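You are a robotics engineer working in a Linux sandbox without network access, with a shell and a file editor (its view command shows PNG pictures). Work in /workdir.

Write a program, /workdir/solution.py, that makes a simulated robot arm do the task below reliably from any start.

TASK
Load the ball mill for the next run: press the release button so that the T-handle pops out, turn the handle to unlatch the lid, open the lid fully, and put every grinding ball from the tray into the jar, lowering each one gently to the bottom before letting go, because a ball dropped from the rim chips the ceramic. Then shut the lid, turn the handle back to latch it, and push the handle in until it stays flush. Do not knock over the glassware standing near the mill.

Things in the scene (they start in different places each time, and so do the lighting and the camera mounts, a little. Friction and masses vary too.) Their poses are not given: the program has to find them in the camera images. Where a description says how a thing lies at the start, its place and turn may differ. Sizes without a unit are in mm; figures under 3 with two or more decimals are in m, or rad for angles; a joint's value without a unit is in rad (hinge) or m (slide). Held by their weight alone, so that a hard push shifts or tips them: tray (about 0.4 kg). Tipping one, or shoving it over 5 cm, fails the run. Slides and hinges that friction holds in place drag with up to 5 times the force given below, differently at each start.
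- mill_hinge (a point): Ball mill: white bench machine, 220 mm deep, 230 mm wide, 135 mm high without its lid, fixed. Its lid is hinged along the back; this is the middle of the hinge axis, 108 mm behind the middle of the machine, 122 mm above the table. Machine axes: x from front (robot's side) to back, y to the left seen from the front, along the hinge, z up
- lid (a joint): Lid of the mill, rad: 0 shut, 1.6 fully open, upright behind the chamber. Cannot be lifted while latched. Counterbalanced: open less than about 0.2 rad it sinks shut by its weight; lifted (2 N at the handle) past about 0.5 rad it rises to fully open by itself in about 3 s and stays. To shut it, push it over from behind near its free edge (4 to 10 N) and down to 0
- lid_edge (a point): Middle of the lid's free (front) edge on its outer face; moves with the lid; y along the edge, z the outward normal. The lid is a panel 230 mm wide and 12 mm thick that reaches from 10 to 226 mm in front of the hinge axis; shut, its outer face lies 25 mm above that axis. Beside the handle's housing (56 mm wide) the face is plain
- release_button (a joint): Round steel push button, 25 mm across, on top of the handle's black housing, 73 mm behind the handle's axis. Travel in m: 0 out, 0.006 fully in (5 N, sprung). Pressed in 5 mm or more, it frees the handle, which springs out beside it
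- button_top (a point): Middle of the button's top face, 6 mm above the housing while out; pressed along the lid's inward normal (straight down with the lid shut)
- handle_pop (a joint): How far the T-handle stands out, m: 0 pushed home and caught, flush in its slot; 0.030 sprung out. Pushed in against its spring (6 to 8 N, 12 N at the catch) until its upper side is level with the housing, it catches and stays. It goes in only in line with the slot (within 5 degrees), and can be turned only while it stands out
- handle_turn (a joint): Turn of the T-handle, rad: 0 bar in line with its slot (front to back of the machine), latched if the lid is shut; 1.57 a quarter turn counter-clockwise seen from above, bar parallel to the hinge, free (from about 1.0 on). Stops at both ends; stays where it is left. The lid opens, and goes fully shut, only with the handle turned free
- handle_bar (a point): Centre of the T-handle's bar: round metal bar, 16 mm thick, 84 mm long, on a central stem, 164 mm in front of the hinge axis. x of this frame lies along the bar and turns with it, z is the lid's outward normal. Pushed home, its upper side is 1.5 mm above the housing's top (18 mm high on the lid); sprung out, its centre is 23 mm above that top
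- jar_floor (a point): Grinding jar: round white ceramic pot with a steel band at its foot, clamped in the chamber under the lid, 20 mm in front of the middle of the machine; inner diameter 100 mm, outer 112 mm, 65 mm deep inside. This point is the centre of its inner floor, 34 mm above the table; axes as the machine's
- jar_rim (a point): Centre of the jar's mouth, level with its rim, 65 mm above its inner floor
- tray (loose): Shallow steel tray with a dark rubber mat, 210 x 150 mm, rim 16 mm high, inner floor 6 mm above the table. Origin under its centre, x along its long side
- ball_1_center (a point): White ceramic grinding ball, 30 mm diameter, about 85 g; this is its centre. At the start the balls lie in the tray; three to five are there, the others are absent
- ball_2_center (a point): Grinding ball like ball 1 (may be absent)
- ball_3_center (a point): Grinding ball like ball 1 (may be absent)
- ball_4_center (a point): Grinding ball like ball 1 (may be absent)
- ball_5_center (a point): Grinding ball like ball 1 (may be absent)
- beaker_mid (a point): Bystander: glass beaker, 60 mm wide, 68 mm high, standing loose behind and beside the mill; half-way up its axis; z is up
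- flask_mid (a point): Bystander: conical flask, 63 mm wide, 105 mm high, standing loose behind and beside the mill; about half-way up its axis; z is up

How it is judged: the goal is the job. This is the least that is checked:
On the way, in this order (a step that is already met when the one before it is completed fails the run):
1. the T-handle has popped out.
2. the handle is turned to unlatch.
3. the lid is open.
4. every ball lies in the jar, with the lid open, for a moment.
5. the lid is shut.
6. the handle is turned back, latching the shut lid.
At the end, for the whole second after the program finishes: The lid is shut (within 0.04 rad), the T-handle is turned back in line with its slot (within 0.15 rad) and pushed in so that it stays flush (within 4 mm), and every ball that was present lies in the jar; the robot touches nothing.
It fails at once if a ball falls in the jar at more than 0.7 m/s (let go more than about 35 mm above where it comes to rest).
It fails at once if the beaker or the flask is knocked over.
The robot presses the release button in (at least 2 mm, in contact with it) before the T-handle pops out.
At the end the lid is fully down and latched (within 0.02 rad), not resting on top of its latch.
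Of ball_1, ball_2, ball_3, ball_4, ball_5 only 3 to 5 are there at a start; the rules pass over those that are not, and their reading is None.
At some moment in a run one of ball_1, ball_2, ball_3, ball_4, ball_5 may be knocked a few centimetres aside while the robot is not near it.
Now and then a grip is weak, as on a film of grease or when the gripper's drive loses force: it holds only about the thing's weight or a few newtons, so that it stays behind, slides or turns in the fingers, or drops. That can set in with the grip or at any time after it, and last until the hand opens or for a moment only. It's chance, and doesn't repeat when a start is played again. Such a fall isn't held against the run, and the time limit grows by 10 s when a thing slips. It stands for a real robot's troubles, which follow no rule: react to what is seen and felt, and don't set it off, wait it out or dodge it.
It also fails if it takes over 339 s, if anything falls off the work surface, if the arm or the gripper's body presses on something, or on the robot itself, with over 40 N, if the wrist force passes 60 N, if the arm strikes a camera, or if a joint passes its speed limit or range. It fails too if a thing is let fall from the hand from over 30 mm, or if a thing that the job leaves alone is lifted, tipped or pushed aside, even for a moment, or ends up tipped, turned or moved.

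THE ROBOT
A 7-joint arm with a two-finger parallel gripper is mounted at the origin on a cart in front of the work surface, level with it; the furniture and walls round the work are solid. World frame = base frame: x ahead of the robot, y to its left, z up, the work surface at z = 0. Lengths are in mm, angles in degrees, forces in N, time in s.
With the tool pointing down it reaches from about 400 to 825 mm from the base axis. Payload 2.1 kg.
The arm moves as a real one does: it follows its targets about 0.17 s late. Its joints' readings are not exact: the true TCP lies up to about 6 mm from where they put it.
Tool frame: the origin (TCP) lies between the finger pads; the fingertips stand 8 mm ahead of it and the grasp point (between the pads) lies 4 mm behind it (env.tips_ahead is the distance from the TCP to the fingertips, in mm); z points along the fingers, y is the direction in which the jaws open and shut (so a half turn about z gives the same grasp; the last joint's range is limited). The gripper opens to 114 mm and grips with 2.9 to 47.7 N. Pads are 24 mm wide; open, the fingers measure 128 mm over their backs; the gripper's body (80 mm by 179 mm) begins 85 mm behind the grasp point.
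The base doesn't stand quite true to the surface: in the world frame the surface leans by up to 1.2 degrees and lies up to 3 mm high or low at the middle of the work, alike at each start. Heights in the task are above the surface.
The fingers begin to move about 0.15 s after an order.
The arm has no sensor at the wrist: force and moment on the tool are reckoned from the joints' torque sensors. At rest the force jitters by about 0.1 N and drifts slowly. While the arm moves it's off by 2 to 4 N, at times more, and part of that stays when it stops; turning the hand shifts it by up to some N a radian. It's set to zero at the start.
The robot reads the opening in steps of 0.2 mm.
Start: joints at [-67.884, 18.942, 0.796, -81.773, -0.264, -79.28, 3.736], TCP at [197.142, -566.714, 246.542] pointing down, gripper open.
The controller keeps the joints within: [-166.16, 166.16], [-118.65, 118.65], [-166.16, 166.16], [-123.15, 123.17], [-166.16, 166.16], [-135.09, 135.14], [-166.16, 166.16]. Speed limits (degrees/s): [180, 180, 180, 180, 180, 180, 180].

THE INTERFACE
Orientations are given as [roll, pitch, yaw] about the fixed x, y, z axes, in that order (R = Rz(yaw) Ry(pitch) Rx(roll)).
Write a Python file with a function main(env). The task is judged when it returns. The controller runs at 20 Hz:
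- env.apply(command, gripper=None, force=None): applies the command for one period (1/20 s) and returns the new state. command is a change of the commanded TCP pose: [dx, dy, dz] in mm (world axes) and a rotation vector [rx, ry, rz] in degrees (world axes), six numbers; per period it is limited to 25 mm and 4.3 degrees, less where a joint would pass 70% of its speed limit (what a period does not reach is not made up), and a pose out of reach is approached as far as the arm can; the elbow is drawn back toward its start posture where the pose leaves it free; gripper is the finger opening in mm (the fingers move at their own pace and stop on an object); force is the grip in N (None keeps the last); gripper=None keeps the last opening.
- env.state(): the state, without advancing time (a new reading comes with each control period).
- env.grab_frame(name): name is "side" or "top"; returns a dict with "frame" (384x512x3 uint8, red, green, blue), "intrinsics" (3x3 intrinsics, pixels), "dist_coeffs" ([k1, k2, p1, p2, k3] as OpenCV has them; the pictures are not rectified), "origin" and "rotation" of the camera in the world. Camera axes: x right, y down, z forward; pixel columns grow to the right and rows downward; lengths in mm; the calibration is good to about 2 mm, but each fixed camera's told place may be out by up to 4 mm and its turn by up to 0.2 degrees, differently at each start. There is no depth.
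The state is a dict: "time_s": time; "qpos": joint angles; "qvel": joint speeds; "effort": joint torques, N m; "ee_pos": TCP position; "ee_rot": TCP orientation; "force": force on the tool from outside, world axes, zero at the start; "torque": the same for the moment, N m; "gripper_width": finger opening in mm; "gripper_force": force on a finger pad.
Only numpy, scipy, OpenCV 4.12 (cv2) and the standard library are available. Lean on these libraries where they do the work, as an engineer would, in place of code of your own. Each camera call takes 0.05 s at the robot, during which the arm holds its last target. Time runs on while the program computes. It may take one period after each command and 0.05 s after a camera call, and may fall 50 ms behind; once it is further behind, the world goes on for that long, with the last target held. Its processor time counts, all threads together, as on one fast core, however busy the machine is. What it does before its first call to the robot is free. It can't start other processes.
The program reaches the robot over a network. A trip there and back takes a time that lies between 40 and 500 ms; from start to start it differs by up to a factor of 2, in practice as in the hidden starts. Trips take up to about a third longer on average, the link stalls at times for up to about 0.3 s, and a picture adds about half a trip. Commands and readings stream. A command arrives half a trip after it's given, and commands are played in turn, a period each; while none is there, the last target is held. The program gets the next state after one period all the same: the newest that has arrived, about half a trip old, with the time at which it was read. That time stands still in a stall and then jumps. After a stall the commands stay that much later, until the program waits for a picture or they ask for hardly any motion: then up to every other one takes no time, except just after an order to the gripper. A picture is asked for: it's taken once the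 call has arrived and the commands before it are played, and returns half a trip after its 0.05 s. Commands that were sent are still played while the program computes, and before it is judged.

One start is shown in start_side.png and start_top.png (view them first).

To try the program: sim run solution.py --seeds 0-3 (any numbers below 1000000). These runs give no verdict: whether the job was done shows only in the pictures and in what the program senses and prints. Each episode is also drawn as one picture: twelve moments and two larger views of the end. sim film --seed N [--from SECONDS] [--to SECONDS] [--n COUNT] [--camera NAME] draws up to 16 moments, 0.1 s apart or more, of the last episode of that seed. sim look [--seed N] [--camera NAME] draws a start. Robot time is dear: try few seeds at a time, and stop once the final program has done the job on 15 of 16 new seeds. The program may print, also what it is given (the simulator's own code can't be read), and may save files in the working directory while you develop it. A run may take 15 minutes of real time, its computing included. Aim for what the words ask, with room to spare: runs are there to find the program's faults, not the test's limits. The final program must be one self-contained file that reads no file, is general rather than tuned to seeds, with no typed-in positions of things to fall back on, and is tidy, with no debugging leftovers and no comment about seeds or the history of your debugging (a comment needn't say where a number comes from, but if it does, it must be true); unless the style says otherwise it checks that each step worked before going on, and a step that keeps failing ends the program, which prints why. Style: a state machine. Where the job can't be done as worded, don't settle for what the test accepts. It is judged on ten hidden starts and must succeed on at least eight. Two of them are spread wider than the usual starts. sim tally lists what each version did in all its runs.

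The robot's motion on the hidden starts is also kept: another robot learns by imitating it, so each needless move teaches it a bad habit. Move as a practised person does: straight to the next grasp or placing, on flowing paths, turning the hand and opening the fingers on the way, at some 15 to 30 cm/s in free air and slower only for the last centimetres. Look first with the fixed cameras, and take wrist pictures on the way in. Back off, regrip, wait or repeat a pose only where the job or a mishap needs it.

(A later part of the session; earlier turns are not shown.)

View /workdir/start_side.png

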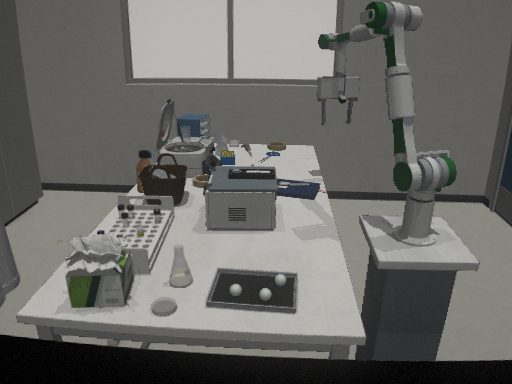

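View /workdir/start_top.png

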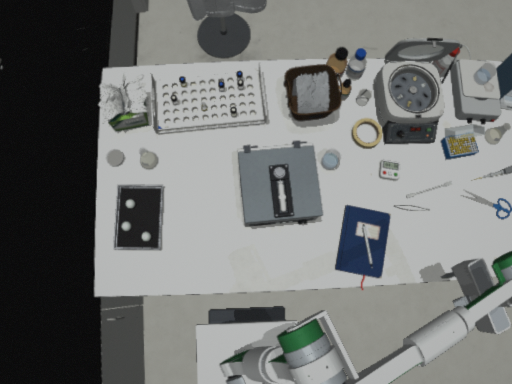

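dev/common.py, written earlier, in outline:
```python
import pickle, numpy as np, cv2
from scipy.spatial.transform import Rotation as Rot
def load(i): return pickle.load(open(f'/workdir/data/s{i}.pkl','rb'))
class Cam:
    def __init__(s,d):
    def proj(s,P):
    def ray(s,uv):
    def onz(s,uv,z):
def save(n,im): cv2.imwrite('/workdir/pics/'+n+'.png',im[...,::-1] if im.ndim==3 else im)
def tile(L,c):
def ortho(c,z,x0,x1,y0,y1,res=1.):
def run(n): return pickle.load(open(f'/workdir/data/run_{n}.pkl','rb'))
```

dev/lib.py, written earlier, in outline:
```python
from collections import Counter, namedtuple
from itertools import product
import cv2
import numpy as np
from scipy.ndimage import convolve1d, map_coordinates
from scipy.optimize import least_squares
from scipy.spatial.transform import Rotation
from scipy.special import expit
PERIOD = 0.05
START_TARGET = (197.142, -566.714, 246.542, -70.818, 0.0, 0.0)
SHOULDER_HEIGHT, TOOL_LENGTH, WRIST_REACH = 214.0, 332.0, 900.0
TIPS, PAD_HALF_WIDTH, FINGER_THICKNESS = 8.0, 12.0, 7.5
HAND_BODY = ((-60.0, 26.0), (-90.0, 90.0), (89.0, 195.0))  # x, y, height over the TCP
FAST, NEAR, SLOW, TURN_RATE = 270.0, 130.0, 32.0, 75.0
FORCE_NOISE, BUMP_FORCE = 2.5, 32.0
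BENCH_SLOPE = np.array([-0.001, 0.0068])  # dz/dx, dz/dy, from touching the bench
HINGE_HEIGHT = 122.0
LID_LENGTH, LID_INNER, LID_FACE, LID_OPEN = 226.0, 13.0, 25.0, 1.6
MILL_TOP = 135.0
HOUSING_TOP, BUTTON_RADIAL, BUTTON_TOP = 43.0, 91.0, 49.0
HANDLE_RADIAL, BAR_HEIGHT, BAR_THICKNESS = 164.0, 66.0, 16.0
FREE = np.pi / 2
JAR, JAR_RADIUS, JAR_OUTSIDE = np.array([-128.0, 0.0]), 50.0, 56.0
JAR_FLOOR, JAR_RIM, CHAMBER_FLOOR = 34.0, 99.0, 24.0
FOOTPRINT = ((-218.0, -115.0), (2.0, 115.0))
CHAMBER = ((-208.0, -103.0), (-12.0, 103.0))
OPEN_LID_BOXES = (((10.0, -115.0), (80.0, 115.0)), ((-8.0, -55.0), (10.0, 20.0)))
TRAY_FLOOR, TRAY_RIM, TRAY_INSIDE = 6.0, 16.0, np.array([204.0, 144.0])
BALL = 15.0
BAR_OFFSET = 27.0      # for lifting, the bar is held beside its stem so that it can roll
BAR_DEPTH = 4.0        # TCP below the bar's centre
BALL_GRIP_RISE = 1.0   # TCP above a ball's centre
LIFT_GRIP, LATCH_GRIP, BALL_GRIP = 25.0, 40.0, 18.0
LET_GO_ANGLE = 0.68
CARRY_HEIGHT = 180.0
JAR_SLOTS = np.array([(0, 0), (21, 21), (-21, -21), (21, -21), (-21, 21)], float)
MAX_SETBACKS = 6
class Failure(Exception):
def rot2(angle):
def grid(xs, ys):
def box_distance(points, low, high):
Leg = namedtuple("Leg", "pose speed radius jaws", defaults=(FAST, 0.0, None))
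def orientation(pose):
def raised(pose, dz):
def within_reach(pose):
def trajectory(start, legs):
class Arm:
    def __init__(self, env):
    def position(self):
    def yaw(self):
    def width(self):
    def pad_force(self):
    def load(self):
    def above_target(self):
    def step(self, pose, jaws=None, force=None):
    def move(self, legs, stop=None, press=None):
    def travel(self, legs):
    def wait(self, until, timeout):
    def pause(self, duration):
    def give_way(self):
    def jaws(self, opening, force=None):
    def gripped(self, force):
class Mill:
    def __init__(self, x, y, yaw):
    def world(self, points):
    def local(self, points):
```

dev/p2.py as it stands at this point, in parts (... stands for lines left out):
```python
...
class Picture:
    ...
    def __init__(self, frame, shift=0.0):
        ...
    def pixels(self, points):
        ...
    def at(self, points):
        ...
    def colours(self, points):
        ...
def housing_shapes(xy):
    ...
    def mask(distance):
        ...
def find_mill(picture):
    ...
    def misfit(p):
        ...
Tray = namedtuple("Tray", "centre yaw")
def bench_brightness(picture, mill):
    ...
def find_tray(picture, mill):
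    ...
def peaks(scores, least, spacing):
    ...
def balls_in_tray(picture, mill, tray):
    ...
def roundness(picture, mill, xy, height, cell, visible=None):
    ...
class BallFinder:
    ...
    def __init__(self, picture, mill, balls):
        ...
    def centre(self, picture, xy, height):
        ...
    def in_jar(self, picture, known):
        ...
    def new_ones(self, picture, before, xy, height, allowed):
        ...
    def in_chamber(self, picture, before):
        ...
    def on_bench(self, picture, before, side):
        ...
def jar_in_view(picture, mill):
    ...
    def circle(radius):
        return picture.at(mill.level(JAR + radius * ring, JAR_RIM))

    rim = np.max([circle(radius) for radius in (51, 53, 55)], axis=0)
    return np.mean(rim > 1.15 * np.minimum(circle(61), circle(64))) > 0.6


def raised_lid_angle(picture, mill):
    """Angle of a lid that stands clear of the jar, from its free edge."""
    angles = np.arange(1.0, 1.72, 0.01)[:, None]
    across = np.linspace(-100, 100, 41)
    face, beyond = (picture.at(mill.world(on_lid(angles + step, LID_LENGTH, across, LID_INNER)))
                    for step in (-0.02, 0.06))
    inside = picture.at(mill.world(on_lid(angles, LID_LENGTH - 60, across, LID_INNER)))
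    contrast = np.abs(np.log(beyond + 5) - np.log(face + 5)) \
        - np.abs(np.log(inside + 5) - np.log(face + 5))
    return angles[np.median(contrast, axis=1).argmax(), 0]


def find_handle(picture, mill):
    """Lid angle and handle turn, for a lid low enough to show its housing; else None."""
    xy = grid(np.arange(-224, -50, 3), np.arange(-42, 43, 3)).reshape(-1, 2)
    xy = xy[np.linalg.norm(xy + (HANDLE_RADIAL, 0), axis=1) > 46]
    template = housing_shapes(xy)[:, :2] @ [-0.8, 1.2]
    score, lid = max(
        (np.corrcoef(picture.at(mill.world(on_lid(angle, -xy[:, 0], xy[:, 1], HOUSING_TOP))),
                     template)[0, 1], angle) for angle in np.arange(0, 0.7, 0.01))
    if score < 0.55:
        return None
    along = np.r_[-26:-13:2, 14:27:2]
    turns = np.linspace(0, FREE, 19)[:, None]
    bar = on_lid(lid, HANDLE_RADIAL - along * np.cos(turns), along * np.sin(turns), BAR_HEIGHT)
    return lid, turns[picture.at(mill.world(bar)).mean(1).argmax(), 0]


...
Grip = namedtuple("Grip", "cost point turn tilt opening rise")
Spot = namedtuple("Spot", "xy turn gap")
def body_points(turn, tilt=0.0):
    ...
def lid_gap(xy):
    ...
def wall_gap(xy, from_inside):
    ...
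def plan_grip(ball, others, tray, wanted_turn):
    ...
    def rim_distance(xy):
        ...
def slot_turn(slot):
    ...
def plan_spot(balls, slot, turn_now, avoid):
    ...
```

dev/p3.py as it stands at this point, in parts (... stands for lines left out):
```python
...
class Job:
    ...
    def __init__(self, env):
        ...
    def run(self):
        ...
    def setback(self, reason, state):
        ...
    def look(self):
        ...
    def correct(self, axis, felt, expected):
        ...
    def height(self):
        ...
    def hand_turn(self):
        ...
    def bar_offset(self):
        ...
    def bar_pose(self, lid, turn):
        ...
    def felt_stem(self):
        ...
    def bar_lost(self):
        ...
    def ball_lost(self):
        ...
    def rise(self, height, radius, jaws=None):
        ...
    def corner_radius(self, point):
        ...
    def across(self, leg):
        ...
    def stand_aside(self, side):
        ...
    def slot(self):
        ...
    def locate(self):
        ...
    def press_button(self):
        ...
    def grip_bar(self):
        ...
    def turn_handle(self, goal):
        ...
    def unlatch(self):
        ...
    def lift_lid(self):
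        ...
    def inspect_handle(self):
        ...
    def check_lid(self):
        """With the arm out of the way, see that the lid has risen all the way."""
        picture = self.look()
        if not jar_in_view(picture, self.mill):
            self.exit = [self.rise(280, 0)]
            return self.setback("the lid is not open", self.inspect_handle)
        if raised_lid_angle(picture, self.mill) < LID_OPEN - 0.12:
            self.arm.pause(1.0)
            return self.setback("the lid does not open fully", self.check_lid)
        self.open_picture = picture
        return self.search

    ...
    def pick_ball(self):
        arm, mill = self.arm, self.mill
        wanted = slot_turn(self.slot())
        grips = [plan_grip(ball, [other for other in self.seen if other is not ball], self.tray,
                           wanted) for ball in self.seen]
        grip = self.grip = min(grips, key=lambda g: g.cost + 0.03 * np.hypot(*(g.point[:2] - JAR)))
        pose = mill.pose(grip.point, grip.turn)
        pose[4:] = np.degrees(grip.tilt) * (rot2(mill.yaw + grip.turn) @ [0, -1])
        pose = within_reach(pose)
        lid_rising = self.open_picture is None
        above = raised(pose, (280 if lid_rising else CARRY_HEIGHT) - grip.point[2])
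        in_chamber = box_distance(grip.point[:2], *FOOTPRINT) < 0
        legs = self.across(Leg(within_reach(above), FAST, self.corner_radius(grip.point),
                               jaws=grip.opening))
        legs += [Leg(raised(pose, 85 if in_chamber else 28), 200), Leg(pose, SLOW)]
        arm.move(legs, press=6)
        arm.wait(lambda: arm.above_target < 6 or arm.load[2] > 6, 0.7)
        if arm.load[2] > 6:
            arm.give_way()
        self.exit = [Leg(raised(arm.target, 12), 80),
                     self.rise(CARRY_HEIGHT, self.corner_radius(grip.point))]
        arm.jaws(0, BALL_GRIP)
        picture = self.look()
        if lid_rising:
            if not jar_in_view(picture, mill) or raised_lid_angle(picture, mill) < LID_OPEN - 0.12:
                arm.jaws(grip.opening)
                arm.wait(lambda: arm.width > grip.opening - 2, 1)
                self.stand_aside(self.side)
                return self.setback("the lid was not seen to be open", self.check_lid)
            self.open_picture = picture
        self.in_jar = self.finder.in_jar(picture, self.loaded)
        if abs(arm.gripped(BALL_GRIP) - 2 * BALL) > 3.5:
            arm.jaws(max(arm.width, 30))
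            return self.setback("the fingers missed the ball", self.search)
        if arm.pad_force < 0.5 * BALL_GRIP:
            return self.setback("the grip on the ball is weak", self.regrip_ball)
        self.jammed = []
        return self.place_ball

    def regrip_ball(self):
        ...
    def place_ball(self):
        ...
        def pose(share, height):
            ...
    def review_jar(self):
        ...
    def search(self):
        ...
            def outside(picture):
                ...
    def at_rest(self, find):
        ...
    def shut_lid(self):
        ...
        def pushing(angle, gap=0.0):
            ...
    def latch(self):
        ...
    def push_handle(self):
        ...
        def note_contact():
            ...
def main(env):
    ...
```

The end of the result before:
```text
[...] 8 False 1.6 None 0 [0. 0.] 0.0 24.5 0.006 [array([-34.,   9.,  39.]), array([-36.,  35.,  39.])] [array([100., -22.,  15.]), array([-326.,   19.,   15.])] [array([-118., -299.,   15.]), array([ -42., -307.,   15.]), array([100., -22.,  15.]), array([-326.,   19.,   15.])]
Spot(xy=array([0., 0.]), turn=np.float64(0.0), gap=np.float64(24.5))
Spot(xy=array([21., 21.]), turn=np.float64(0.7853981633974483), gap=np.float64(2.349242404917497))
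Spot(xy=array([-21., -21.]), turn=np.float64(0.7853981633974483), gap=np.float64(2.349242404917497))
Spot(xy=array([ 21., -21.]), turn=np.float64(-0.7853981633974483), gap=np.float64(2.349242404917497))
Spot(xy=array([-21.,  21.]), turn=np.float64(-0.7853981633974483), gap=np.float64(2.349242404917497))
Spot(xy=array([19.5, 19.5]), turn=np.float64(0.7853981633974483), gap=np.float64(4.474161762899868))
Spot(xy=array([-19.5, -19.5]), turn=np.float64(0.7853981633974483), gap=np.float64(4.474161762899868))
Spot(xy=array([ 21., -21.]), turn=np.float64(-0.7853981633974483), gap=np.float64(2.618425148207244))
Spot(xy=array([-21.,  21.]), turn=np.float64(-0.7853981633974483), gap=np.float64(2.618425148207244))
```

```bash
cd /workdir/dev; python3 - <<'E'
s=open('p2.py').read()
a=s.index("def raised_lid_angle");b=s.index("def find_handle")
s=s[:a]+'''def lid_upright(picture, before, mill):
    """Whether the lid's inner face reaches to where its free edge stands when fully open."""
    across = np.linspace(-100, 100, 41)
    edge, middle = (mill.world(on_lid(LID_OPEN, radial, across, LID_INNER))
                    for radial in (LID_LENGTH - 12, LID_LENGTH / 2))
    now = np.log(picture.at(edge) + 5)
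    like_lid = abs(now - np.log(picture.at(middle) + 5)) < 0.2
    changed = abs(now - np.log(before.at(edge) + 5)) > 0.3
    return np.mean(like_lid | changed) > 0.7


'''+s[b:]
open('p2.py','w').write(s)
s=open('p3.py').read()
s=s.replace("raised_lid_angle(picture, self.mill) < LID_OPEN - 0.12","not lid_upright(picture, self.first_picture, self.mill)")
s=s.replace("not jar_in_view(picture, mill) or raised_lid_angle(picture, mill) < LID_OPEN - 0.12","not (jar_in_view(picture, mill) and lid_upright(picture, self.first_picture, mill))")
open('p3.py','w').write(s)
E
cat p1.py p2.py > lib.py; python3 -c "
from common import *
from lib import *
for n in (18085435272,18084097071,17589593514):
  L,P=run(n);P=[p for p in P if p['name']=='top'];p0=Picture(P[0]);m=find_mill(p0);print([bool(lid_upright(Picture(p),p0,m)) for p in P])
"; cat p1.py p2.py p3.py logwrap.py > r.py; cd ..; sim run dev/r.py --seeds 2,5,11
```

```text
[True, True, True, True, True, True, True, True, True, True, True, True]
[False, True, True, True, True, True, True, True, True, True, True, True]
[True, True, True, True, True, True, True, True, True]
seed 2: ran (59.98 s, 0.13 s of it while the program computed)
  peaks (forces smoothed over 0.04 s; joint_speed as a share of its limit): {'wrist_N': 37.32, 'joint_speed': 0.44}
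  printed:
       0.0 s  locate
              5 balls
       0.0 s  press_button
       4.7 s  grip_bar
       7.0 s  unlatch
       8.8 s  lift_lid
      10.3 s  pick_ball
      14.7 s  place_ball
    DBG [] Spot(xy=array([0., 0.]), turn=np.float64(0.0), gap=np.float64(24.5)) Grip(cost=np.float64(-96.0), point=array([ -52.53661404, -225.65598597,   22.        ]), turn=np.float64(0.0), tilt=0.0, opening=50, rise=1.0) [-4.35204313 -3.52413035  1.32380209]
      18.5 s  pick_ball
      22.9 s  place_ball
    DBG [[-3.0, 4.0]] Spot(xy=array([21., 21.]), turn=np.float64(0.7853981633974483), gap=np.float64(1.9913780286484482)) Grip(cost=np.float64(-96.0), point=array([ -68.19705286, -289.90355913,   22.        ]), turn=np.float64(0.7853981633974483), tilt=0.0, opening=50, rise=1.0) [-4.35204313 -3.52413035  1.32380209]
      27.3 s  pick_ball
      31.8 s  place_ball
    DBG [[-4.0, 3.0], [19.0, 21.0]] Spot(xy=array([-21., -21.]), turn=np.float64(0.7853981633974483), gap=np.float64(1.9913780286484482)) Grip(cost=np.float64(-96.0), point=array([-141.58264296, -299.47200546,   22.        ]), turn=np.float64(0.7853981633974483), tilt=0.0, opening=50, rise=1.0) [-4.35204313 -3.52413035  1.32380209]
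              setback: the ball found no room in the jar
      35.2 s  review_jar
      36.7 s  place_ball
    DBG [[-1.0, 7.0], [22.0, 23.0]] Spot(xy=array([-13.5, -24. ]), turn=np.float64(1.0471975511965976), gap=np.float64(4.212644913358268)) Grip(cost=np.float64(-96.0), point=array([-141.58264296, -299.47200546,   22.        ]), turn=np.float64(0.7853981633974483), tilt=0.0, opening=50, rise=1.0) [-4.35204313 -3.52413035  1.32380209]
              setback: the ball found no room in the jar
      39.9 s  review_jar
      41.4 s  place_ball
    DBG [[-1.0, 7.0], [22.0, 23.0]] Spot(xy=array([-24. , -13.5]), turn=np.float64(0.5235987755982988), gap=np.float64(2.904950503003896)) Grip(cost=np.float64(-96.0), point=array([-141.58264296, -299.47200546,   22.        ]), turn=np.float64(0.7853981633974483), tilt=0.0, opening=50, rise=1.0) [-4.35204313 -3.52413035  1.32380209]
              setback: the ball found no room in the jar
      44.6 s  review_jar
      46.1 s  place_ball
    DBG [[1.0, 9.0], [24.0, 23.0]] Spot(xy=array([ -6., -27.]), turn=np.float64(1.3089969389957472), gap=np.float64(3.8252769945331053)) Grip(cost=np.float64(-96.0), point=array([-141.58264296, -299.47200546,   22.        ]), turn=np.float64(0.7853981633974483), tilt=0.0, opening=50, rise=1.0) [-4.35204313 -3.52413035  1.32380209]
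              setback: the ball found no room in the jar
      49.3 s  review_jar
      50.7 s  place_ball
    DBG [[1.0, 9.0], [24.0, 23.0]] Spot(xy=array([-27.,  -6.]), turn=np.float64(0.2617993877991494), gap=np.float64(3.38238017426859)) Grip(cost=np.float64(-96.0), point=array([-141.58264296, -299.47200546,   22.        ]), turn=np.float64(0.7853981633974483), tilt=0.0, opening=50, rise=1.0) [-4.35204313 -3.52413035  1.32380209]
              setback: the ball found no room in the jar
      53.8 s  review_jar
      55.3 s  place_ball
    DBG [[2.0, 8.0], [24.0, 23.0]] Spot(xy=array([  1.5, -24. ]), turn=np.float64(1.3089969389957472), gap=np.float64(3.501953005805259)) Grip(cost=np.float64(-96.0), point=array([-141.58264296, -299.47200546,   22.        ]), turn=np.float64(0.7853981633974483), tilt=0.0, opening=50, rise=1.0) [-4.35204313 -3.52413035  1.32380209]
              setback: the ball found no room in the jar
    stopped: the ball found no room in the jar
    /workdir/data/run_18738826286.pkl
seed 5: ran (50.87 s, 0.15 s of it while the program computed)
  peaks (forces smoothed over 0.04 s; joint_speed as a share of its limit): {'wrist_N': 20.04, 'joint_speed': 0.5}
  printed:
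       0.0 s  locate
              3 balls
       0.0 s  press_button
       4.7 s  grip_bar
       6.6 s  unlatch
       8.4 s  lift_lid
       9.9 s  pick_ball
      14.2 s  place_ball
    DBG [] Spot(xy=array([19.5, 19.5]), turn=np.float64(0.7853981633974483), gap=np.float64(4.474161762899868)) Grip(cost=np.float64(-93.9056048976068), point=array([-213.37473134,  270.74123176,   22.        ]), turn=np.float64(1.0471975511965976), tilt=0.0, opening=50, rise=1.0) [ 0.11921742 -2.68705687  1.37293999]
      17.9 s  pick_ball
      21.7 s  place_ball
    DBG [[19.0, 20.0]] Spot(xy=array([-19.5, -19.5]), turn=np.float64(0.7853981633974483), gap=np.float64(4.474161762899868)) Grip(cost=np.float64(-89.7168146928204), point=array([-226.02624993,  194.58390068,   22.        ]), turn=np.float64(1.5707963267948966), tilt=0.0, opening=50, rise=1.0) [ 0.11921742 -2.68705687  1.37293999]
      25.6 s  pick_ball
      29.9 s  place_ball
    DBG [[19.0, 19.0], [-24.0, -16.0]] Spot(xy=array([ 21., -21.]), turn=np.float64(-0.7853981633974483), gap=np.float64(2.618425148207244)) Grip(cost=np.float64(-82.21120979521362), point=array([-163.38871115,  201.40583109,   22.        ]), turn=np.float64(-1.308996938995747), tilt=0.0, opening=38, rise=1.0) [ 0.11921742 -2.68705687  1.37293999]
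      33.7 s  shut_lid
      40.2 s  grip_bar
      42.3 s  latch
      44.1 s  push_handle
    done: the mill is loaded, shut and latched
    /workdir/data/run_18721286155.pkl
seed 11: ran (72.89 s, 0.14 s of it while the program computed)
  peaks (forces smoothed over 0.04 s; joint_speed as a share of its limit): {'wrist_N': 25.17, 'joint_speed': 0.55}
  printed:
       0.0 s  locate
              5 balls
       0.0 s  press_button
       4.6 s  grip_bar
       6.6 s  unlatch
       8.6 s  lift_lid
      10.1 s  pick_ball
      14.8 s  place_ball
    DBG [] Spot(xy=array([0., 0.]), turn=np.float64(0.0), gap=np.float64(24.5)) Grip(cost=np.float64(-96.0), point=array([-205.44008582,  302.24956652,   22.        ]), turn=np.float64(0.0), tilt=0.0, opening=50, rise=1.0) [ 3.80177908 -1.58380298  1.30949524]
      18.6 s  pick_ball
      22.9 s  place_ball
    DBG [[4.0, 0.0]] Spot(xy=array([ 9. , 28.5]), turn=np.float64(1.3089969389957472), gap=np.float64(1.8229812747510508)) Grip(cost=np.float64(-96.0), point=array([-279.22294158,  316.03688661,   22.        ]), turn=np.float64(0.7853981633974483), tilt=0.0, opening=50, rise=1.0) [ 3.80177908 -1.58380298  1.30949524]
      27.3 s  pick_ball
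      31.8 s  place_ball
    DBG [[4.0, 0.0], [6.0, 31.0]] Spot(xy=array([-21., -21.]), turn=np.float64(0.7853981633974483), gap=np.float64(2.618425148207244)) Grip(cost=np.float64(-96.0), point=array([-303.37154175,  394.38766906,   22.        ]), turn=np.float64(0.7853981633974483), tilt=0.0, opening=50, rise=1.0) [ 3.80177908 -1.58380298  1.30949524]
      36.5 s  pick_ball
      41.0 s  place_ball
    DBG [[6.0, 31.0], [-18.0, -19.0], [5.0, 0.0]] Spot(xy=array([ 21., -21.]), turn=np.float64(-0.7853981633974483), gap=np.float64(-0.8370490960977435)) Grip(cost=np.float64(-96.0), point=array([-346.4324605 ,  340.63120641,   22.        ]), turn=np.float64(-0.7853981633974483), tilt=0.0, opening=50, rise=1.0) [ 3.80177908 -1.58380298  1.30949524]
      45.8 s  pick_ball
      50.4 s  place_ball
    DBG [[21.0, -26.0], [6.0, 31.0], [-18.0, -20.0], [5.0, 0.0]] Spot(xy=array([-24. ,  10.5]), turn=np.float64(-0.7853981633974483), gap=np.float64(-1.791107550079353)) Grip(cost=np.float64(-71.0), point=array([-175.86005274,  386.78371135,   25.        ]), turn=np.float64(-0.7853981633974483), tilt=0.0, opening=50, rise=np.float64(4.0)) [ 3.80177908 -1.58380298  1.30949524]
      55.1 s  shut_lid
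      61.5 s  grip_bar
      63.5 s  latch
      65.5 s  push_handle
    done: the mill is loaded, shut and latched
    /workdir/data/run_18747667769.pkl
seed 2 drawn, picture: /workdir/pics/film_19_2.png
seed 5 drawn, picture: /workdir/pics/film_19_5.png
seed 11 drawn, picture: /workdir/pics/film_19_11.png
3 run
```

```bash
cd /workdir/dev; python3 -c "
from common import *
from lib import *
L,P=run(18738826286);dump(L,33.8,36,1);dump(L,17.2,18.6,2)
J=[]
for n in (18738826286,18747667769):
  L,P=run(n);m=find_mill(Picture(P[0]))
  for p in P[1:]:
    if jar_in_view(Picture(p),m): J.append(Picture(p).colours(m.level(grid(np.arange(-128+75,-128-75,-.6),np.arange(75,-75,-.6)),49)).astype('u1'))
save('t',tile(J,6))
dump(L,52.5,55,2);dump(L,65.5,73,2)
"
```

View /workdir/pics/t.png

```text
617 33.84 [502.6  -8.2 104.3] [ -1.6 -24.1  67.9] [-2.1  1.5 -0.4] 32.5 26.3 17.0 None
618 33.91 [501.6  -8.9  98.7] [  2.3 -13.8  65.5] [-1.8  2.1  0.3] 32.6 26.3 17.0 None
619 33.95 [500.4  -9.6  93.6] [ 4.5 -8.8 64.6] [-0.3  0.9  0.4] 32.6 26.3 17.0 None
620 34.0 [499.1 -10.4  89. ] [ 5.9 -4.2 61.4] [-1.4  2.9  0.1] 32.6 26.3 17.0 None
621 34.05 [498.  -11.1  84.7] [ 7.4 -0.9 57.6] [-0.5  3.3  0.1] 32.6 26.3 17.0 None
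622 34.08 [497.2 -11.6  81.1] [ 8.4  0.8 57.2] [-0.3  2.1  0.2] 32.7 26.3 17.0 None
623 34.15 [496.7 -11.9  78.4] [ 9.2  3.5 48.1] [-1.7  2.9 -0.4] 32.7 26.3 17.0 None
624 34.2 [496.5 -12.   76.2] [ 9.   4.  42.8] [-1.4  2.8 -0.2] 32.7 26.3 17.0 None
625 34.25 [496.4 -12.   74.5] [ 8.5  3.9 37.8] [-0.7  2.2 -0.7] 32.7 26.3 17.0 None
626 34.27 [496.4 -12.   72.9] [ 8.2  3.8 37.3] [-0.   2.1 -0.3] 32.7 26.3 17.0 None
627 34.35 [496.4 -12.   71.3] [ 6.2  2.6 28.8] [-1.6  3.3 -0.6] 32.8 26.3 17.0 None
628 34.38 [496.4 -12.   69.7] [ 5.3  2.  26.7] [-1.   3.2 -0.2] 32.8 26.3 17.0 None
629 34.45 [496.4 -12.   68.1] [ 3.5  1.  21.7] [-1.   1.9 -0.5] 32.9 26.3 17.0 None
630 34.47 [496.4 -12.   66.5] [ 3.1  0.8 21.8] [-0.7  2.  -1.1] 32.9 26.3 17.0 None
631 34.47 [496.4 -12.   64.9] [ 3.1  0.8 23.4] [-0.7  2.  -1.1] 32.9 26.3 17.0 None
632 34.6 [496.4 -12.   63.3] [ 0.1 -0.1 16. ] [-1.7  3.2  0.2] 32.9 26.3 17.0 None
633 34.64 [496.4 -11.9  61.7] [-0.5 -0.2 15.5] [-2.5  2.9 -0.5] 33.0 26.3 17.0 None
634 34.69 [496.4 -11.9  60.1] [-0.9 -0.2 15. ] [-1.6  3.1 -0.9] 33.0 26.3 17.0 None
635 34.75 [496.4 -11.9  58.5] [-0.8 -0.1 14.4] [-1.5  2.6 -0.6] 33.0 26.3 17.0 None
636 34.8 [496.4 -11.9  56.9] [-0.6 -0.1 14.5] [-2.1  1.6 -0.4] 33.0 26.3 17.0 None
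637 34.85 [496.4 -11.9  55.3] [-0.4 -0.1 14.4] [-2.   2.   0.3] 33.0 26.3 17.0 None
638 34.9 [496.4 -11.9  53.8] [-0.4 -0.1 14.4] [-2.   1.5 -1. ] 33.0 26.3 17.0 None
639 34.95 [496.4 -11.9  52.6] [-0.2 -0.  14. ] [-1.2  2.3 -0.4] 33.0 26.3 17.0 None
640 35.0 [496.4 -11.9  51.6] [-0.2 -0.  13.4] [-2.5  2.2  0.4] 33.0 26.3 17.0 None
641 35.04 [496.4 -11.9  51.1] [-0.2  0.  12.5] [-1.9  2.1 -0.3] 33.0 26.3 17.0 None
642 35.11 [496.4 -11.9  50.9] [-0.1 -0.  10.6] [-1.5  3.   3.4] 33.0 26.3 17.9 None
643 35.14 [496.4 -11.9  50.8] [ 0.1  0.1 10.4] [-3.2  3.5  8.8] 33.0 26.3 18.5 None
644 35.2 [496.4 -11.9  50.8] [ 0.7  0.4 10.2] [-4.9  4.5 17.8] 33.1 26.3 19.8 None
645 35.25 [496.4 -11.9  53.5] [1.  0.6 7.3] [-5.4  4.9 24.3] 33.1 26.3 20.8 None
646 35.3 [496.4 -11.9  58.6] [1.4 0.8 2.1] [-6.7  5.5 29.9] 33.1 26.3 21.6 None
647 35.35 [496.4 -11.9  67. ] [ 1.8  1.  -6.5] [-7.6  5.  33.3] 33.1 26.3 22.2 None
648 35.4 [496.4 -11.9  78.3] [  2.2   1.3 -17.8] [-9.1  4.9 35.2] 33.1 26.3 22.4 None
649 35.44 [496.4 -11.9  91.3] [  2.5   1.5 -30.9] [-9.9  5.1 36.4] 33.1 26.3 22.5 None
650 35.5 [496.4 -11.9 104.8] [  2.7   1.6 -44.4] [-9.8  5.5 35.9] 33.1 26.3 22.5 None
651 35.54 [496.4 -12.1 118.3] [  2.7   1.8 -57.8] [-9.6  5.3 35.2] 33.1 26.3 22.4 None
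652 35.59 [496.3 -12.9 131.7] [  2.6   2.5 -71.2] [-9.2  4.9 33.8] 33.1 26.3 22.2 None
653 35.65 [496.  -15.1 144.5] [  2.8   4.7 -84. ] [-7.9  5.1 32.8] 33.1 26.3 22.1 None
654 35.71 [495.6 -19.4 156.3] [  2.3   8.5 -95.1] [-2.2  2.8  5.5] 33.2 26.3 18.1 None
655 35.75 [494.8 -26.5 166.1] [   1.4   15.1 -103.8] [-0.6  3.8 -3.4] 33.1 26.3 16.9 None
656 35.8 [493.8 -36.2 173.2] [   0.1   23.9 -105.2] [-1.   2.9 -1.6] 33.0 26.3 16.9 None
657 35.85 [492.5 -47.9 177.6] [   0.6   35.1 -100.4] [-1.1  2.5 -3.3] 33.0 26.3 16.9 None
658 35.91 [491.1 -60.7 179.8] [  3.6  47.4 -89.1] [-0.6  3.1 -2.6] 33.3 26.3 17.0 None
659 35.95 [489.7 -73.9 180.5] [  5.8  60.6 -79.5] [-1.1  1.9 -2.6] 33.3 26.3 17.0 None
660 35.99 [488.3 -87.3 180.6] [  7.3  73.9 -69.1] [-1.5  3.  -1.4] 33.3 26.3 17.0 None
326 17.21 [521.3   4.3  56.5] [ 0.8 -0.5 34.8] [-0.5  2.2 -0.7] -12.0 29.0 18.0 None
328 17.29 [521.3   4.3  53.5] [ 0.8 -0.4 30.2] [ 0.1  1.6 -0.6] -12.0 29.0 18.0 None
330 17.41 [521.3   4.3  51.5] [ 0.3 -0.2 21.3] [-0.3  1.9 -1.4] -12.0 29.0 18.0 None
332 17.51 [521.3   4.3  50.9] [ 0.  -0.1 14.6] [ 0.7  1.4 -1.2] -12.0 29.0 18.0 None
334 17.61 [521.3   4.3  50.9] [0.  0.  9.6] [ 0.2  1.1 -0.2] -12.0 29.0 18.0 None
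336 17.71 [521.3   4.3  50.9] [0.1 0.  5.9] [ 0.3  1.1 -0.2] -11.9 29.0 18.0 None
338 17.82 [521.3   4.3  50.9] [0.  0.  2.8] [-0.4  1.7 -0.3] -11.9 29.0 18.0 None
340 17.89 [521.3   4.3  50.9] [0.  0.  1.4] [-0.5  1.8 -0.6] -11.9 29.0 18.0 None
342 18.52 [521.3   4.3  50.9] [-0.2 -0.1 -0.1] [-0.2  2.3  1.1] -12.0 33.0 0.0 None
962 52.57 [496.  -77.5 131.2] [11.7 56.8 49. ] [ 0.   0.4 -0.6] -58.0 29.0 18.0 None
964 52.67 [495.6 -77.7 115. ] [ 7.9 30.4 60.1] [ 0.6 -0.1  0.7] -58.2 29.0 18.0 None
966 52.74 [494.4 -76.7 101.8] [ 6.4 15.7 67.1] [ 1.2 -1.4  0.6] -58.5 29.0 18.0 None
968 52.87 [492.2 -75.   91.7] [ 4.4  0.1 59.9] [ 1.4 -0.7  0.1] -58.6 29.0 18.0 None
970 52.98 [490.3 -73.5  83.8] [ 6.7 -1.9 50.3] [ 0.8 -0.1  0. ] -58.3 29.0 18.0 None
972 53.07 [489.6 -73.   78.9] [ 7.4 -3.3 41.3] [ 0.1 -0.7  1. ] -58.3 29.0 18.0 None
974 53.17 [489.6 -72.9  75.6] [ 6.2 -4.5 30.4] [ 1.4 -0.7  0.5] -58.5 29.0 18.0 None
976 53.27 [489.6 -72.9  72.4] [ 4.1 -2.9 23.3] [ 0.1 -1.8  0.3] -58.5 29.0 18.0 None
978 53.36 [489.6 -72.8  69.2] [ 1.6 -0.6 18.3] [ 0.3 -0.3 -0. ] -58.4 29.0 18.0 None
980 53.45 [489.6 -72.8  66. ] [-0.3  1.2 15.7] [-0.6 -0.8  0.8] -58.4 29.0 18.0 None
982 53.56 [489.6 -72.8  62.8] [-0.1  0.7 14.2] [-0.8 -0.4  0.7] -58.5 29.0 18.0 None
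984 53.58 [489.6 -72.8  59.6] [-0.1  0.6 16.8] [-0.1 -0.3  0.7] -58.5 29.0 18.0 None
986 53.58 [489.6 -72.8  56.5] [-0.1  0.6 19.9] [-0.1 -0.3  0.7] -58.5 29.0 18.0 None
988 53.88 [489.6 -72.7  54.2] [-0.2 -0.1 12.1] [-0.7  0.6  0. ] -58.6 29.0 18.0 None
990 53.98 [489.5 -72.7  53.4] [-0.1 -0.1 11.6] [-0.1  0.3  0.9] -58.6 29.0 18.0 None
992 54.08 [489.5 -72.7  53.4] [ 0.1 -0.1 10.3] [-0.3  0.4  0.9] -58.7 29.0 18.2 None
994 54.17 [489.5 -72.7  53.4] [ 0.1 -0.   8. ] [ 0.1 -0.6  1.5] -58.9 29.0 18.2 None
996 54.27 [489.5 -72.7  53.4] [-0.1 -0.2  4.9] [0.8 0.1 0.1] -58.8 29.0 18.4 None
998 54.36 [489.5 -72.7  53.4] [ 0.  -0.2  2.7] [0.8 0.5 0.4] -58.8 29.0 18.3 None
1000 54.47 [489.5 -72.7  53.4] [ 0.1 -0.1  1. ] [ 1.  -0.3  0.4] -58.7 29.0 18.2 None
1210 65.51 [475.5 -81.  184.9] [ 0.9 -0.3 -0.7] [3.3 1.7 5.4] -13.1 15.5 40.0 24.0
1212 65.62 [475.5 -81.  184.9] [ 0.9 -0.3 -0.4] [3.5 1.8 5.8] -14.0 15.5 40.0 None
1214 65.73 [475.5 -81.  184.9] [ 0.9 -0.3 -0.3] [3.7 1.2 5.4] -14.4 15.5 40.0 None
1216 65.83 [475.5 -81.  184.9] [ 0.9 -0.3 -0.3] [3.7 0.5 6.3] -14.5 15.5 40.0 None
1218 65.92 [475.5 -81.  184.9] [ 0.9 -0.3 -0.4] [4.  1.  6.4] -14.6 15.5 40.0 None
1220 66.03 [475.5 -81.  184.9] [-0.4 -0.6 -0.9] [1.6 0.2 0.8] -15.6 17.7 0.0 None
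1222 66.12 [475.5 -81.  185.7] [-2.4 -2.1 -1.9] [1.5 0.5 0.6] -15.3 23.1 0.0 None
1224 66.2 [475.6 -81.  190.2] [-0.2 -2.8 -6.3] [0.6 0.4 1.3] -15.3 23.9 0.0 None
1226 66.33 [475.6 -81.1 198.2] [ -0.5  -1.9 -13.9] [1.  0.6 1. ] -15.1 24.1 0.0 None
1228 66.42 [475.6 -81.1 205.7] [ -0.3  -0.7 -21.2] [1.6 0.4 0.7] -15.0 24.1 0.0 None
1230 66.53 [475.6 -81.1 210.1] [  0.1   1.  -25.3] [1.8 0.3 0.5] -14.7 24.1 0.0 None
1232 66.62 [475.6 -81.1 211.7] [ -0.1   0.8 -26.1] [ 2.2 -0.2  0.6] -14.6 24.1 0.0 None
1234 66.73 [475.6 -81.1 211.9] [ -2.6   0.8 -23.1] [1.6 0.8 0. ] -14.4 24.1 0.0 None
1236 66.83 [475.6 -81.1 211.9] [ -2.9   0.6 -16.4] [1.9 0.3 0.2] -14.1 24.1 0.0 None
1238 66.93 [475.6 -81.1 211.9] [-1.1  0.2 -8.5] [2.4 0.2 0.1] -13.9 24.1 0.0 None
1240 67.02 [475.6 -81.1 211.9] [ 0.2  0.  -4.3] [2.1 0.4 0.2] -13.7 18.6 0.0 None
1242 67.13 [475.6 -81.1 211.9] [ 0.5 -0.1 -1.4] [2.1 0.8 0.4] -13.7 4.3 0.0 None
1244 67.22 [475.6 -81.1 210.3] [ 0.3 -0.1  0.9] [1.8 0.3 0.1] -13.6 0.8 0.0 None
1246 67.33 [475.6 -81.1 206.3] [ 0.1 -0.   5.3] [2.3 0.4 0. ] -13.6 0.4 0.0 None
1248 67.42 [475.6 -81.1 200.9] [ 0.1 -0.  10.8] [2.3 0.4 0.2] -13.6 0.4 0.0 None
1250 67.52 [475.6 -81.1 195.4] [ 0.1 -0.  16.4] [1.9 0.5 0.1] -13.6 0.4 0.0 None
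1252 67.63 [475.6 -81.1 190.5] [ 0.3 -0.  21.4] [1.8 0.6 0.3] -13.6 0.4 0.0 None
1254 67.73 [475.6 -81.1 187.3] [ 1.1 -0.1 24.4] [2.2 0.5 0.9] -13.6 0.4 0.0 None
1256 67.83 [475.6 -81.1 185.7] [ 1.9 -0.2 23.5] [ 2.2 -0.1  1.6] -13.6 0.4 0.0 None
1258 67.92 [475.6 -81.1 184.4] [ 1.1 -0.2 20. ] [2.9 0.5 4.4] -13.6 0.4 2.4 None
1260 68.03 [475.6 -81.1 183.2] [ 1.1 -0.2 16.9] [3.1 0.9 7.1] -13.8 0.4 2.9 None
1262 68.12 [475.6 -81.1 182.1] [ 1.  -0.2 13.6] [2.9 1.9 8.2] -13.8 0.4 3.0 None
1264 68.23 [475.6 -81.1 180.9] [ 1.1 -0.2 10.8] [2.8 0.8 8.3] -13.8 0.4 3.0 None
1266 68.33 [475.6 -81.1 179.8] [ 1.1 -0.2  9.8] [2.6 1.5 7.4] -13.8 0.4 3.0 None
1268 68.43 [475.6 -81.1 178.7] [ 1.1 -0.2  9.4] [3.  1.1 8. ] -13.8 0.4 3.1 None
1270 68.53 [475.6 -81.1 177.6] [ 1.1 -0.1  9.2] [2.3 1.2 7.6] -13.8 0.4 3.1 None
1272 68.62 [475.6 -81.1 176.4] [ 1.1 -0.1  9.3] [2.5 0.7 7.5] -13.8 0.4 3.2 None
1274 68.72 [475.6 -81.1 175.2] [ 1.  -0.1  9.4] [2.  1.6 8.2] -13.8 0.4 3.4 None
1276 68.81 [475.6 -81.1 174.1] [ 1.  -0.1 10. ] [ 2.1  1.8 10.1] -13.8 0.4 4.0 None
1278 68.93 [475.6 -81.1 173.2] [ 0.9 -0.1 10.3] [ 1.2  1.7 13. ] -13.8 0.4 5.7 None
1280 69.03 [475.6 -81.1 172.3] [ 0.9 -0.1 10.9] [ 0.3  1.3 15.1] -13.8 0.4 6.5 None
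1282 69.13 [475.6 -81.1 171.5] [ 0.9 -0.1 10.4] [ 0.8  1.  15.3] -13.8 0.4 6.6 None
1284 69.2 [475.6 -81.1 170.7] [ 0.8 -0.1 10.8] [ 0.4  1.1 17. ] -13.8 0.4 7.5 None
1286 69.32 [475.6 -81.1 170. ] [ 0.8 -0.1 11. ] [-0.1  1.1 20.1] -13.8 0.4 9.1 None
1288 69.42 [475.6 -81.1 169.4] [ 0.9 -0.1  9.8] [ 1.3  0.3 13.6] -13.8 0.4 5.8 None
1290 69.51 [475.6 -81.1 168.3] [ 1.1 -0.1  8.1] [ 2.4 -0.   6.4] -13.8 0.4 2.7 None
1292 69.62 [475.6 -81.1 167.1] [ 1.1 -0.1  7.9] [2.  0.6 8.1] -13.8 0.4 3.2 None
1294 69.72 [475.6 -81.1 165.9] [ 1.1 -0.1  8.6] [1.3 0.6 8.8] -13.8 0.4 3.6 None
1296 69.83 [475.6 -81.1 164.8] [ 1.1 -0.1  9.1] [1.6 0.3 9.1] -13.8 0.4 3.6 None
1298 69.92 [475.6 -81.1 163.7] [ 1.1 -0.1  9.6] [2.  0.3 9.8] -13.8 0.4 3.7 None
1300 70.03 [475.6 -81.1 165.4] [ 1.  -0.1  6.9] [ 2.2 -0.2 11.3] -13.8 0.4 4.6 None
1302 70.1 [475.6 -81.1 169.8] [ 1.1 -0.1  2.4] [ 1.5  0.2 13.9] -13.8 0.4 5.7 None
1304 70.22 [475.6 -81.1 175.7] [ 1.  -0.1 -3.7] [ 0.2  0.5 18.6] -13.8 0.4 7.7 None
1306 70.33 [475.6 -81.1 181.7] [ 1.  -0.1 -9.9] [-0.9  0.9 22.1] -13.8 0.4 9.3 None
1308 70.42 [475.6 -81.1 187.7] [  1.   -0.1 -15.9] [-1.3  1.  23.4] -13.8 0.4 9.9 None
1310 70.53 [475.6 -81.1 194.5] [  1.   -0.  -22.8] [-0.3  0.9 22.6] -13.8 0.4 9.6 None
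1312 70.62 [475.6 -81.1 204.9] [  1.   -0.1 -32.6] [ 2.6  0.2 11.8] -13.8 0.4 4.8 None
1314 70.73 [475.6 -81.1 218.9] [  1.1  -0.1 -44.1] [2.8 0.  6.9] -13.8 0.4 2.9 None
1316 70.82 [475.6 -81.1 233.8] [ -2.3   0.5 -56.7] [ 3.   0.5 -0. ] -13.8 0.4 0.0 None
1318 70.93 [475.6 -81.1 246.8] [ -2.3   0.2 -62.7] [ 2.4  0.1 -0.1] -13.8 0.4 0.0 None
1320 71.03 [475.6 -81.1 253.6] [ -0.2   0.  -61.1] [2.4 0.5 0.7] -13.7 0.4 0.0 None
1322 71.12 [475.6 -81.1 254.9] [ -0.1   0.  -52.5] [1.4 0.3 0.7] -13.7 0.4 0.0 None
1324 71.22 [475.6 -81.1 254.9] [  0.1  -0.  -39.1] [ 1.3  0.3 -0.5] -13.6 0.4 0.0 None
```

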